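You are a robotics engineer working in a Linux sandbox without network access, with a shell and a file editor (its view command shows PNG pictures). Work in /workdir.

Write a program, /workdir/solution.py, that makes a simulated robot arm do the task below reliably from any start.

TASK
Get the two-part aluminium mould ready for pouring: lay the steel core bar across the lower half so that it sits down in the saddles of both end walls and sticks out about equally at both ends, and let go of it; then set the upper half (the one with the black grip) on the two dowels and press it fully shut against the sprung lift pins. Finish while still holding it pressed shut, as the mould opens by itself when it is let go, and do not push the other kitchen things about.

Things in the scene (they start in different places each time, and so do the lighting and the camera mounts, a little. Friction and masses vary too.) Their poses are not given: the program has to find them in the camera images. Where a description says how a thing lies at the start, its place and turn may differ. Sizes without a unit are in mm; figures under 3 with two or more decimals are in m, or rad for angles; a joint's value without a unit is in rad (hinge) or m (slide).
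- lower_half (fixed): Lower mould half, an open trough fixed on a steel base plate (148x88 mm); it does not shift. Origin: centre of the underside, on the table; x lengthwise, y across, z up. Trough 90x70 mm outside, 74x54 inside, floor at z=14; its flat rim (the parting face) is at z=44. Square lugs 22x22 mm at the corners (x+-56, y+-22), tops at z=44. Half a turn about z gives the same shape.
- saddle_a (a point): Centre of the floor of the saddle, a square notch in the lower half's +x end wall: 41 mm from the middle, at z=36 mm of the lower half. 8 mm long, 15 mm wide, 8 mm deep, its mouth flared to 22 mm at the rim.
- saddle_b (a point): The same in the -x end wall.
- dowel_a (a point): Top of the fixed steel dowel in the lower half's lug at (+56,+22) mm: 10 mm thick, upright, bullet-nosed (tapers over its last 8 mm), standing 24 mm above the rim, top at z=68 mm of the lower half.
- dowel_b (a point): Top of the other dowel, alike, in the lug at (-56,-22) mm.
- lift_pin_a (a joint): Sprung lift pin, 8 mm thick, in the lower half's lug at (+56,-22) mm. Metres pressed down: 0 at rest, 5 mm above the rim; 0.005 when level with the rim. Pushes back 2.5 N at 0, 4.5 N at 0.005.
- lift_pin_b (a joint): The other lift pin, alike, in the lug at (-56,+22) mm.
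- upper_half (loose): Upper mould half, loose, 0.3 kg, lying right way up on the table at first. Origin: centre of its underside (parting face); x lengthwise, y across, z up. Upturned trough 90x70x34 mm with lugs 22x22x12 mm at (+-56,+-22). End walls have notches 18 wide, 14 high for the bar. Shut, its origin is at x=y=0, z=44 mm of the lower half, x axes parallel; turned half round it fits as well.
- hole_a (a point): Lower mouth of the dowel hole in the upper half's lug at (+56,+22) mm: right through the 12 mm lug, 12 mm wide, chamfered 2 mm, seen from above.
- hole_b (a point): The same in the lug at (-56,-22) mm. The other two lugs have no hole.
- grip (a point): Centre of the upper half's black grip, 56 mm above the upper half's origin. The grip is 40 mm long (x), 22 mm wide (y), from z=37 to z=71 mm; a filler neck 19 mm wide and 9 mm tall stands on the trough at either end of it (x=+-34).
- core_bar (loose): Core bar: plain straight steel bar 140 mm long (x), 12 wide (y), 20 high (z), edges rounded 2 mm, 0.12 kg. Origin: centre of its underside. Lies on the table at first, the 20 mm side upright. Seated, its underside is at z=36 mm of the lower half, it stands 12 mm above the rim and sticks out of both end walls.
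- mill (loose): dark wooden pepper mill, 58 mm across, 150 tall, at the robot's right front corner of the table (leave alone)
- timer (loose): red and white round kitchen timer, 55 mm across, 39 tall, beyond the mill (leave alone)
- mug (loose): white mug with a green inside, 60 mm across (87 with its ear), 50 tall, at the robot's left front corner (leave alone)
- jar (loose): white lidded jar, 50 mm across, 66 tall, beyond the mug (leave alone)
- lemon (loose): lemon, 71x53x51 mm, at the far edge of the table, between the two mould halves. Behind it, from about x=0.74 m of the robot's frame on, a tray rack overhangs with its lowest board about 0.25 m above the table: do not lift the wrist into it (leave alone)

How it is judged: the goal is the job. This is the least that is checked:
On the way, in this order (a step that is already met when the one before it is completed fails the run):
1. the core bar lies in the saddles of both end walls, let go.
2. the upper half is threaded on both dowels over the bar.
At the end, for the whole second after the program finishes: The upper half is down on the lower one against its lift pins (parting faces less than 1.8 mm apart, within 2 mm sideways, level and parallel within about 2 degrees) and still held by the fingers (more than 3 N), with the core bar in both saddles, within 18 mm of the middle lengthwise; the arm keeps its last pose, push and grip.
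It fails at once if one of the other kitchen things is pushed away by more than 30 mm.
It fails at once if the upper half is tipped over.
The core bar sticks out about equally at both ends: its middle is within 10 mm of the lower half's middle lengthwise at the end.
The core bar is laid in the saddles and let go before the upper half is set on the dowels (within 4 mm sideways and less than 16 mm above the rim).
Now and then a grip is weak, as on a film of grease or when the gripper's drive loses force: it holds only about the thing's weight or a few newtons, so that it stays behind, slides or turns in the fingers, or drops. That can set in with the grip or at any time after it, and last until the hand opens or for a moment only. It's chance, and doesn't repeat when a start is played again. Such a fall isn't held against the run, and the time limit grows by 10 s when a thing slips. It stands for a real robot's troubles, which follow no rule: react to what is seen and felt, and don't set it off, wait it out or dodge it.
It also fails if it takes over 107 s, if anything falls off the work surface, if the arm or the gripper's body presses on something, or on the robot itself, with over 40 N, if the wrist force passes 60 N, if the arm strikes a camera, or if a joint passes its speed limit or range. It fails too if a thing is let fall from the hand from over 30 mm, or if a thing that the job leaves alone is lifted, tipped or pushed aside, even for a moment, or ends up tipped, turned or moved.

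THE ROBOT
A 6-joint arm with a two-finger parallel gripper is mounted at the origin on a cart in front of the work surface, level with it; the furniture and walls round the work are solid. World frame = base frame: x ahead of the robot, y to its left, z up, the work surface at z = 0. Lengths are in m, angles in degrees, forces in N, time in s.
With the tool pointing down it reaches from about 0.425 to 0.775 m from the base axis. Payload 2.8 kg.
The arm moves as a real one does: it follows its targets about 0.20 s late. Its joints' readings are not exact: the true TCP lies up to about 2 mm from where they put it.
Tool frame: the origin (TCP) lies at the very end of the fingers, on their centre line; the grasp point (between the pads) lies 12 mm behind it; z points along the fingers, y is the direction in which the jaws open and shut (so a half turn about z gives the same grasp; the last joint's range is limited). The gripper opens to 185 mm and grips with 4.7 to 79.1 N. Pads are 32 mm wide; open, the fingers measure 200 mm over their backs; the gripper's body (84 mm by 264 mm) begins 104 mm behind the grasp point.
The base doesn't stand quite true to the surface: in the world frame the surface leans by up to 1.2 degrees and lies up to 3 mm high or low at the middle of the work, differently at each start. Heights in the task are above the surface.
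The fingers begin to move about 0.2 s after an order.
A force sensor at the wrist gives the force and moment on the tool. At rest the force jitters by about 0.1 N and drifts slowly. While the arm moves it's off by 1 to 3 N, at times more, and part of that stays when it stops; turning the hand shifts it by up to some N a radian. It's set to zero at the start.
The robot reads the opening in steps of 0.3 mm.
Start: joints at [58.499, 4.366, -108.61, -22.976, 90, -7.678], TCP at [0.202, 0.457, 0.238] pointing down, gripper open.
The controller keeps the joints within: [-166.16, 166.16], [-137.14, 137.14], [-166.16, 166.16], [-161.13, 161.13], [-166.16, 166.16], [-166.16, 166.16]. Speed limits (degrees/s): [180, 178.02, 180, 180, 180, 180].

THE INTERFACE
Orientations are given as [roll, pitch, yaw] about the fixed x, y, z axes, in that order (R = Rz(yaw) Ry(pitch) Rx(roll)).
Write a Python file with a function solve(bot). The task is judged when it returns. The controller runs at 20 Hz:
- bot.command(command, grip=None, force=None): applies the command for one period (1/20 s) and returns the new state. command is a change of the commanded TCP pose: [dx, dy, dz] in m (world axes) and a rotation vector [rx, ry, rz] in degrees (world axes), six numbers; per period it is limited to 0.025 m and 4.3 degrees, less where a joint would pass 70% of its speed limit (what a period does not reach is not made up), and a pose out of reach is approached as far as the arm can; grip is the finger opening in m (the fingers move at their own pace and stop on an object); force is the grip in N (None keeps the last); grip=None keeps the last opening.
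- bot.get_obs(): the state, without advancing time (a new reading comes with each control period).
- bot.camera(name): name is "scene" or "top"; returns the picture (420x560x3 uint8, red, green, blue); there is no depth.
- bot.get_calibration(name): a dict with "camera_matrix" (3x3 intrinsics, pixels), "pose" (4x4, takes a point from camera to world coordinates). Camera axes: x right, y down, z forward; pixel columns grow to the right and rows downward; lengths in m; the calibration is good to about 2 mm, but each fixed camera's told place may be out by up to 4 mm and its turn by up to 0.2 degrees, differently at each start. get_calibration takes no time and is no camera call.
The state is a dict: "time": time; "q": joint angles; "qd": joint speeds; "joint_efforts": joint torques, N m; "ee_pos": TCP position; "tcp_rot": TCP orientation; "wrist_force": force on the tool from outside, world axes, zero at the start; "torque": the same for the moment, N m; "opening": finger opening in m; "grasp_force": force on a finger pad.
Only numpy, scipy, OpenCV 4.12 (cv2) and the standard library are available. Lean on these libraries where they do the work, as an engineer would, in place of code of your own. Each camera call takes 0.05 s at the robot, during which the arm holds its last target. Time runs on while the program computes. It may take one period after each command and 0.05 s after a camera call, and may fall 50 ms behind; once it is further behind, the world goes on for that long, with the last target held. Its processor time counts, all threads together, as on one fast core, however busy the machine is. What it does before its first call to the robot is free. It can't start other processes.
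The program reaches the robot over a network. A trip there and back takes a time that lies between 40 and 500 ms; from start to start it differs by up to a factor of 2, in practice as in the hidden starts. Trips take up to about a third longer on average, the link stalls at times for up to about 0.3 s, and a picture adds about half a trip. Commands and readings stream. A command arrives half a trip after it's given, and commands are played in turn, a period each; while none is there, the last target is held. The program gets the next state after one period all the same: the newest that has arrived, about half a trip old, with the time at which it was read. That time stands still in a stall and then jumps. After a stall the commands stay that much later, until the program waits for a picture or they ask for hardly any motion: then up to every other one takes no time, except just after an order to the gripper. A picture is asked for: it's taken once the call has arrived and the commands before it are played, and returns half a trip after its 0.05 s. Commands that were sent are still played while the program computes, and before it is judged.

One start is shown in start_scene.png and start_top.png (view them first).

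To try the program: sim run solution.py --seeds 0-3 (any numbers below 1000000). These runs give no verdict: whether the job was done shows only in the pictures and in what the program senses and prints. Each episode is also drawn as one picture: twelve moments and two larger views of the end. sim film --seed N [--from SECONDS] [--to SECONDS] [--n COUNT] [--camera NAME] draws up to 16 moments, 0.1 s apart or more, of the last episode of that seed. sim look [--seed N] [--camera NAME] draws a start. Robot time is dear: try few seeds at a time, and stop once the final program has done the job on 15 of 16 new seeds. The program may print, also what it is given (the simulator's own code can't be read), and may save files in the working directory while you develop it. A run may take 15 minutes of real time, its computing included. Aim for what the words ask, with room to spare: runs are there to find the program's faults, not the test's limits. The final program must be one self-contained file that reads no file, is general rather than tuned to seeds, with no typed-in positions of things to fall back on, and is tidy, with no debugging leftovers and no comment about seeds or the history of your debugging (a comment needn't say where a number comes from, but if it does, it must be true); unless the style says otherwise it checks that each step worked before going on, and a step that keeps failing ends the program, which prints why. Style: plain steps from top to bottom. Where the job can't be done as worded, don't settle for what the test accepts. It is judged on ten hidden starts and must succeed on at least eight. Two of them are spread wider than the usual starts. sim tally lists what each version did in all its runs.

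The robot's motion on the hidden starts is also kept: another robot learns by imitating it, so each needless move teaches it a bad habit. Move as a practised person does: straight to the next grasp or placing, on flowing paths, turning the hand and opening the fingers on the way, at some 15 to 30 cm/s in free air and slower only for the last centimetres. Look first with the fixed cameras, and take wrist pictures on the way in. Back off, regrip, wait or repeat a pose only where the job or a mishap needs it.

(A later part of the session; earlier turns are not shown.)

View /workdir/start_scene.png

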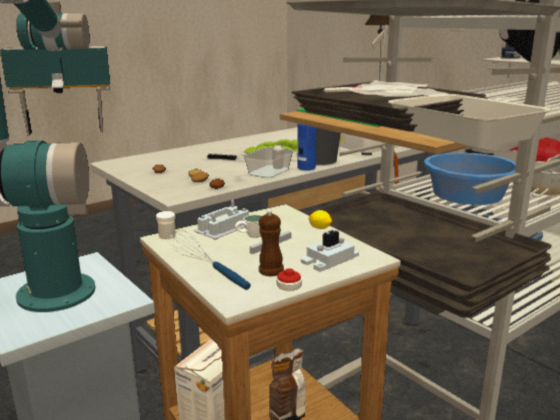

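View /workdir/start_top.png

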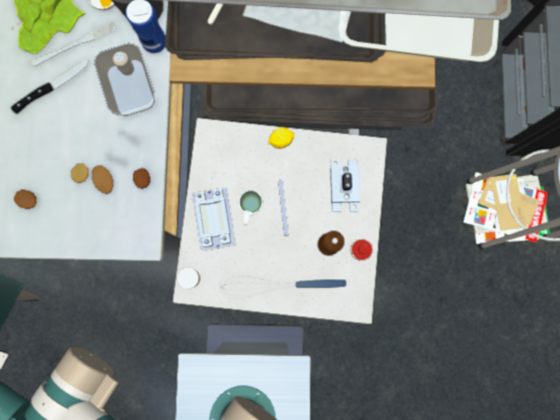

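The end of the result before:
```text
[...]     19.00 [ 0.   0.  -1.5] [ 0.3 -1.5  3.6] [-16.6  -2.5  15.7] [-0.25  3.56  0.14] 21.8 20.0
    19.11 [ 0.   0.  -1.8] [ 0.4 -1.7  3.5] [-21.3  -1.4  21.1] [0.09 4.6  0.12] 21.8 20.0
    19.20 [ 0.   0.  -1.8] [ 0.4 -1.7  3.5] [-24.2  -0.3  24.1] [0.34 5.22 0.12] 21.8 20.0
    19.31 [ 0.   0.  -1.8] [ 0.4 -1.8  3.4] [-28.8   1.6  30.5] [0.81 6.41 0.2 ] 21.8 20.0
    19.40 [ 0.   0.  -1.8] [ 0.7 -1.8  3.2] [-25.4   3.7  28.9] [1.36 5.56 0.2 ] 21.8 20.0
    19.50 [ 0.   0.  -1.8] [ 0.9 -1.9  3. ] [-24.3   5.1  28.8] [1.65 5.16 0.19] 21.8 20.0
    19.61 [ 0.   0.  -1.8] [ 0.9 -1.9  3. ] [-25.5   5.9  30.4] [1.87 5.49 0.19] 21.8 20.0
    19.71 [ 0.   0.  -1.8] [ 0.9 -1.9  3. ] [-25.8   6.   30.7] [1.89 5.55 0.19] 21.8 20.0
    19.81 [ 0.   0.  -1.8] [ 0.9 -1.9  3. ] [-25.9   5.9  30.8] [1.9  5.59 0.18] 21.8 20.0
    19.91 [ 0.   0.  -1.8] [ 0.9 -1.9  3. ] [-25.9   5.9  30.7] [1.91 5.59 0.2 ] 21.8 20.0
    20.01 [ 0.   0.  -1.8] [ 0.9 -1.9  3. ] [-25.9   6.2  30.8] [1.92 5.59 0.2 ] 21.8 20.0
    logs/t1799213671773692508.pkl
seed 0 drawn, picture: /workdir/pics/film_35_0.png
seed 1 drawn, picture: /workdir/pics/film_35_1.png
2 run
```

View /workdir/pics/film_35_1.png

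```bash
cd /workdir; cat > pl.py <<'E'
import pickle,sys,numpy as np
np.set_printoptions(suppress=True,linewidth=200)
log,pics=pickle.load(open('logs/%s.pkl'%sys.argv[1],'rb'))
for c,g,f,o in log[::int(sys.argv[4]) if len(sys.argv)>4 else 1]:
    if float(sys.argv[2])<=o['time']<=float(sys.argv[3]): print('%.2f'%o['time'],(c*1000).round(1),(o['ee_pos']*1000).round(1),o['tcp_rot'].round(2),o['wrist_force'].round(1),o['torque'].round(2),g,round(o['opening']*1000,1),round(o['grasp_force'],1))
E
python3 pl.py a001 3.5 7 ; python3 -c "
import pickle,cv2,numpy as np
o=[]
for s in (0,1):
  l,p=pickle.load(open('logs/a%03d.pkl'%s,'rb'));print([x['obs']['time'] for x in p])
  o.append(np.hstack([cv2.resize(x['top'][80:290,150:420,::-1],None,fx=2.4,fy=2.4,interpolation=2) for x in p[2:]]))
cv2.imwrite('v.png',np.vstack(o))"
```

View /workdir/v.png

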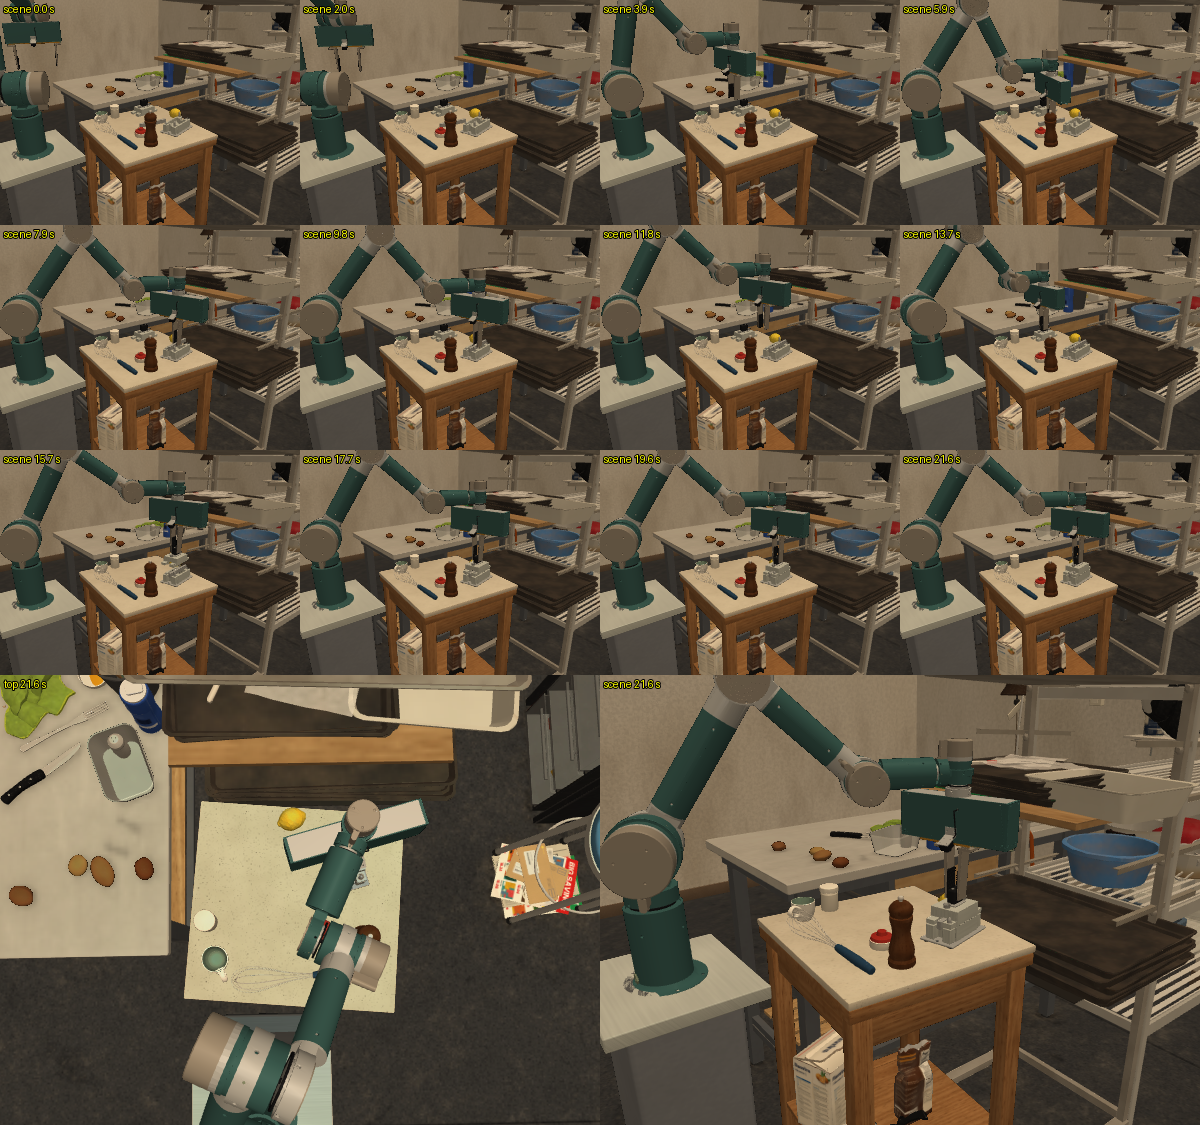

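```text
3.52 [500.2 -14.7 121.1] [437.9  80.3 144.9] [-179.87    0.72   12.1 ] [-4.8 -0.7  0.3] [-0.02 -0.01  0.01] 0.038 38.1 0.0
3.56 [506.9 -25.3 118.5] [443.5  71.6 142.8] [-179.87    0.73   10.81] [-3.9 -0.7 -0.5] [-0.02 -0.01 -0.02] 0.038 38.1 0.0
3.61 [513.6 -35.9 115.8] [450.2  61.  140.2] [-179.87    0.76    9.29] [-3.3 -0.3 -1.1] [-0.02 -0.01 -0.  ] 0.038 38.1 0.0
3.67 [519.7 -45.6 113.4] [459.2  47.  136.7] [-179.87    0.78    7.25] [-3.9 -0.3 -0.8] [-0.01 -0.01 -0.02] 0.038 38.1 0.0
3.73 [525.1 -54.1 110.9] [465.9  36.4 134.2] [-179.87    0.8     5.72] [-2.8  0.2 -0.8] [-0.01 -0.01 -0.02] 0.038 38.1 0.0
3.77 [529.5 -61.2 106.9] [471.5  27.7 132. ] [-179.87    0.81    4.46] [-3.3  0.1 -0.3] [-0.02 -0.   -0.01] 0.038 38.1 0.0
3.82 [532.9 -66.6 101.6] [478.2  17.1 129.4] [-179.87    0.84    2.93] [-3.  -0.2 -0.3] [-0.03 -0.01 -0.02] 0.038 38.1 0.0
3.88 [535.4 -70.7  95. ] [486.1   4.8 126.4] [-179.87    0.85    1.15] [-4.2  0.1 -0.9] [-0.01 -0.   -0.02] 0.038 38.1 0.0
3.92 [537.1 -73.5  87. ] [491.7  -4.  124.2] [-179.87    0.87   -0.12] [-5.   0.2 -1.1] [-0.01 -0.01 -0.02] 0.038 38.1 0.0
3.97 [537.9 -74.9  77.3] [498.4 -14.5 121.7] [-179.88    0.89   -1.63] [-4.3  0.1 -1.8] [-0.03 -0.03 -0.02] 0.038 38.1 0.0
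4.03 [537.8 -75.2  66. ] [506.  -26.4 118.7] [-179.89    0.9    -3.34] [-4.9  0.1 -0.4] [-0.05 -0.03 -0.02] 0.038 38.1 0.0
4.08 [537.6 -75.2  53.6] [512.2 -36.1 116.2] [-179.93    0.89   -4.7 ] [-4.  -0.2  0.1] [-0.07 -0.04 -0.02] 0.038 38.1 0.0
4.12 [537.5 -75.1  42.5] [517.9 -44.9 113.3] [-179.94    0.84   -5.94] [-3.9 -0.9  0.6] [-0.09 -0.04 -0.03] 0.038 38.1 0.0
4.17 [537.3 -75.1  32.8] [522.9 -52.7 109.7] [-179.96    0.79   -7.01] [-3.6 -0.8  0.8] [-0.1  -0.05 -0.04] 0.038 38.1 0.0
4.22 [537.2 -75.1  24.7] [526.4 -58.1 106. ] [-179.97    0.75   -7.76] [-3.6 -1.1  0.9] [-0.1  -0.06 -0.02] 0.038 38.1 0.0
4.26 [537.1 -75.1  18. ] [529.4 -62.7 101.4] [-179.98    0.71   -8.4 ] [-3.6 -1.4  1. ] [-0.1  -0.05 -0.03] 0.038 38.1 0.0
4.32 [537.  -75.1  12.8] [532.5 -67.5  93.5] [-179.99    0.66   -9.06] [-3.9 -0.8  0.4] [-0.09  0.01 -0.03] 0.038 38.1 0.0
4.37 [536.9 -75.1   9.2] [535.5 -70.6  86. ] [180.     0.51  -9.44] [-3.5 -0.7  1.9] [-0.07 -0.02 -0.03] 0.038 38.1 0.0
4.42 [536.9 -75.1   7.3] [538.7 -73.2  76.1] [179.97   0.28  -9.72] [-3.5 -1.1  2. ] [-0.07 -0.07 -0.03] 0.038 38.1 0.0
4.47 [536.9 -75.1   6.1] [539.5 -74.3  65.7] [179.97   0.29  -9.87] [-3.8 -0.1  0.7] [-0.05 -0.05 -0.02] 0.038 38.1 0.0
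4.52 [536.9 -75.1   6.1] [539.3 -74.6  56.8] [179.98   0.38  -9.94] [-3.6  0.3  0.3] [-0.04 -0.02 -0.02] 0 38.1 0.0
4.57 [536.9 -75.1   6.1] [538.8 -74.8  46.5] [179.99   0.51 -10.  ] [-3.8 -0.  -0.3] [-0.03 -0.   -0.03] 0 38.1 0.0
4.61 [536.9 -75.1   6.1] [538.3 -74.9  38.7] [180.     0.6  -10.03] [-3.8 -0.1 -0.3] [-0.03  0.   -0.02] 0 38.1 0.0
4.67 [536.9 -75.1   6.1] [537.8 -74.9  28.3] [-179.99    0.67  -10.06] [-4.1 -0.6 -1.1] [-0.03  0.   -0.03] 0 38.1 0.0
4.72 [536.9 -75.1   6.1] [537.6 -74.9  23.1] [-179.99    0.71  -10.06] [-4.1 -0.2 -0.8] [-0.03 -0.   -0.02] 0 38.1 0.0
4.78 [536.9 -75.1   6.1] [537.4 -74.9  17.6] [-179.99    0.73  -10.07] [-4.3 -0.  -0.6] [-0.03  0.   -0.02] 0 38.1 0.0
4.82 [536.9 -75.1   6.1] [537.4 -74.9  14.8] [-179.99    0.72  -10.08] [-4.4  0.3 -0.7] [-0.02 -0.01 -0.02] 0 38.1 0.0
4.86 [536.9 -75.1   6.1] [537.4 -75.1  12.8] [179.98   0.71 -10.08] [-4.3  0.2 -0.4] [-0.03 -0.01 -0.03] 0 38.1 0.0
4.92 [536.9 -75.1   6.1] [537.5 -75.2  10.9] [179.96   0.69 -10.09] [-4.5  0.2 -0.5] [-0.03 -0.01 -0.03] 0 38.1 0.0
5.38 [536.9 -75.1   6.8] [538.2 -75.6   8.7] [179.9    0.57 -10.1 ] [-5.8  0.6  7.9] [ 0.08  0.44 -0.03] 0 11.9 12.0
5.43 [536.9 -75.1   9. ] [538.2 -75.6   8.7] [179.9    0.57 -10.1 ] [-5.7  0.6  7.9] [ 0.09  0.47 -0.02] 0 11.9 12.0
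5.47 [537.  -75.1  12.5] [538.3 -75.6   8.7] [179.9    0.57 -10.1 ] [-5.9  0.7  7.8] [ 0.08  0.45 -0.04] 0 11.9 12.0
5.51 [537.1 -75.1  17.5] [538.2 -75.6   8.7] [179.9    0.57 -10.1 ] [-5.7  0.6  7.6] [ 0.06  0.44 -0.03] 0 11.9 12.0
5.58 [537.2 -75.1  23.9] [538.3 -75.6   8.7] [179.9    0.57 -10.09] [-5.8  0.7  7.7] [ 0.08  0.44 -0.03] 0 11.9 12.0
5.63 [537.3 -75.1  31.7] [538.2 -75.6   8.7] [179.9    0.57 -10.1 ] [-5.6  0.7  7.7] [ 0.08  0.43 -0.03] 0 11.9 12.0
5.67 [537.4 -75.1  40.9] [538.2 -75.6   8.7] [179.9    0.57 -10.1 ] [-5.6  0.7  7.7] [ 0.07  0.45 -0.02] 0 11.9 12.0
5.73 [537.6 -75.2  51.6] [538.2 -75.6   8.7] [179.9    0.57 -10.1 ] [-5.7  0.6  7.6] [ 0.07  0.43 -0.03] 0 11.9 12.0
5.78 [537.8 -75.2  62. ] [537.8 -75.5   8.7] [179.9    0.64 -10.1 ] [-3.4  0.1  0.8] [-0.06 -0.14 -0.03] 0 11.9 12.0
5.83 [537.9 -75.2  71.1] [536.7 -75.3   9. ] [179.92   0.86 -10.1 ] [-4.2  0.1 -1.5] [-0.04 -0.1  -0.03] 0 11.9 12.0
5.88 [538.1 -75.4  78.7] [535.2 -74.8  10.5] [179.95   1.13 -10.1 ] [-4.5  0.1 -2.5] [-0.02 -0.01 -0.03] 0 11.9 12.0
5.93 [538.8 -76.8  84.8] [533.8 -74.4  14.7] [179.96   1.33 -10.09] [-4.6  0.2 -2.6] [-0.03  0.01 -0.03] 0 11.9 12.0
5.98 [539.9 -79.2  89.3] [533.1 -74.2  20.1] [179.97   1.42 -10.1 ] [-5.7 -0.3 -2.6] [-0.    0.02 -0.03] 0 11.9 12.0
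6.01 [541.4 -82.9  92.3] [533.  -74.2  23.4] [179.97   1.45 -10.1 ] [-4.8  0.2 -2.1] [-0.02  0.01 -0.04] 0 11.9 12.0
6.08 [543.4 -87.8  93.8] [533.5 -74.4  35.5] [179.97   1.41 -10.12] [-3.8 -0.3 -1.6] [-0.01 -0.   -0.03] 0 11.9 12.0
6.13 [545.9 -93.8  94. ] [534.2 -74.6  44.8] [179.96   1.33 -10.12] [-3.9  0.6 -1.6] [-0.02 -0.   -0.04] 0 11.9 12.0
6.18 [ 548.9 -101.    93.9] [535.  -74.8  54.3] [179.95   1.22 -10.12] [-4.3  0.3 -0.6] [-0.03 -0.01 -0.04] 0 11.9 12.0
6.22 [ 552.2 -109.2   93.8] [535.7 -75.   61.7] [179.94   1.12 -10.12] [-4.5  0.9 -0.2] [-0.02 -0.   -0.03] 0 11.9 12.0
6.28 [ 556.1 -118.6   93.8] [536.5 -75.2  70.8] [179.94   1.03 -10.04] [-4.4  0.4 -0.5] [ 0.02  0.   -0.03] 0 11.9 12.0
6.33 [ 560.3 -128.9   93.7] [537.2 -75.7  76.2] [179.94   1.01  -9.72] [-4.9  0.7 -1. ] [ 0.06  0.02 -0.03] 0 11.9 12.0
6.38 [ 564.6 -139.3   93.6] [538.4 -77.6  82.4] [179.95   0.97  -9.13] [-5.   1.1 -0.6] [ 0.07  0.03 -0.05] 0 11.9 12.0
6.42 [ 568.9 -149.8   93.5] [539.5 -80.   85.7] [179.96   0.96  -8.56] [-4.   1.4 -0.1] [ 0.05  0.02 -0.03] 0 11.9 12.0
6.48 [ 572.9 -159.4   93.5] [541.6 -84.6  88.8] [179.99   0.95  -7.52] [-4.4  0.6 -1. ] [ 0.05  0.01 -0.03] 0 11.9 12.0
6.53 [ 576.4 -168.    93.4] [543.3 -88.8  90.7] [-180.      0.94   -6.6 ] [-4.4  0.6 -1. ] [ 0.06  0.04 -0.03] 0 11.9 12.0
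6.57 [ 579.4 -175.5   93.3] [545.6 -93.8  92.6] [-179.99    0.84   -5.52] [-5.   1.1 -0.5] [ 0.06  0.04 -0.03] 0 11.9 12.0
6.62 [ 582.1 -181.9   93.3] [ 549.4 -102.2   94.2] [-179.97    0.76   -3.76] [-4.   0.7 -1. ] [ 0.05  0.02 -0.03] 0 11.9 12.0
6.68 [ 584.3 -187.2   92.5] [ 553.5 -111.8   94.8] [-179.94    0.75   -1.74] [-5.1 -0.5 -1. ] [ 0.03  0.02 -0.04] 0 11.9 12.0
6.72 [ 586.  -191.5   90.3] [ 556.6 -119.4   94.8] [-179.91    0.77   -0.17] [-4.5 -0.7 -0.5] [ 0.03  0.02 -0.02] 0 11.9 12.0
6.78 [ 587.2 -194.6   86.5] [ 561.2 -130.5   94.8] [-179.89    0.8     2.1 ] [-4.8  0.3 -1.7] [-0.02  0.01 -0.01] 0 11.9 12.0
6.83 [ 587.9 -196.6   81.2] [ 564.5 -138.6   94.7] [-179.86    0.8     3.72] [-3.9 -0.3 -2.2] [-0.04 -0.01 -0.03] 0 11.9 12.0
6.88 [ 588.1 -197.3   74.5] [ 568.4 -148.    94.6] [-179.83    0.8     5.6 ] [-2.8 -0.8 -1.1] [-0.05 -0.02 -0.01] 0 11.9 12.0
6.93 [ 588.  -197.4   67.4] [ 572.6 -158.3   94.5] [-179.81    0.79    7.64] [-4.5 -0.8 -1.2] [-0.08 -0.02 -0.  ] 0 11.9 12.0
6.98 [ 587.9 -197.4   61.8] [ 575.8 -166.2   94.4] [-179.79    0.77    9.22] [-3.5 -1.2 -1.3] [-0.08 -0.03 -0.01] 0 11.9 12.0
[0.3167, 0.7333, 5.3833, 10.575, 13.5]
[0.2833, 0.6583, 5.325, 10.45, 13.4]
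```

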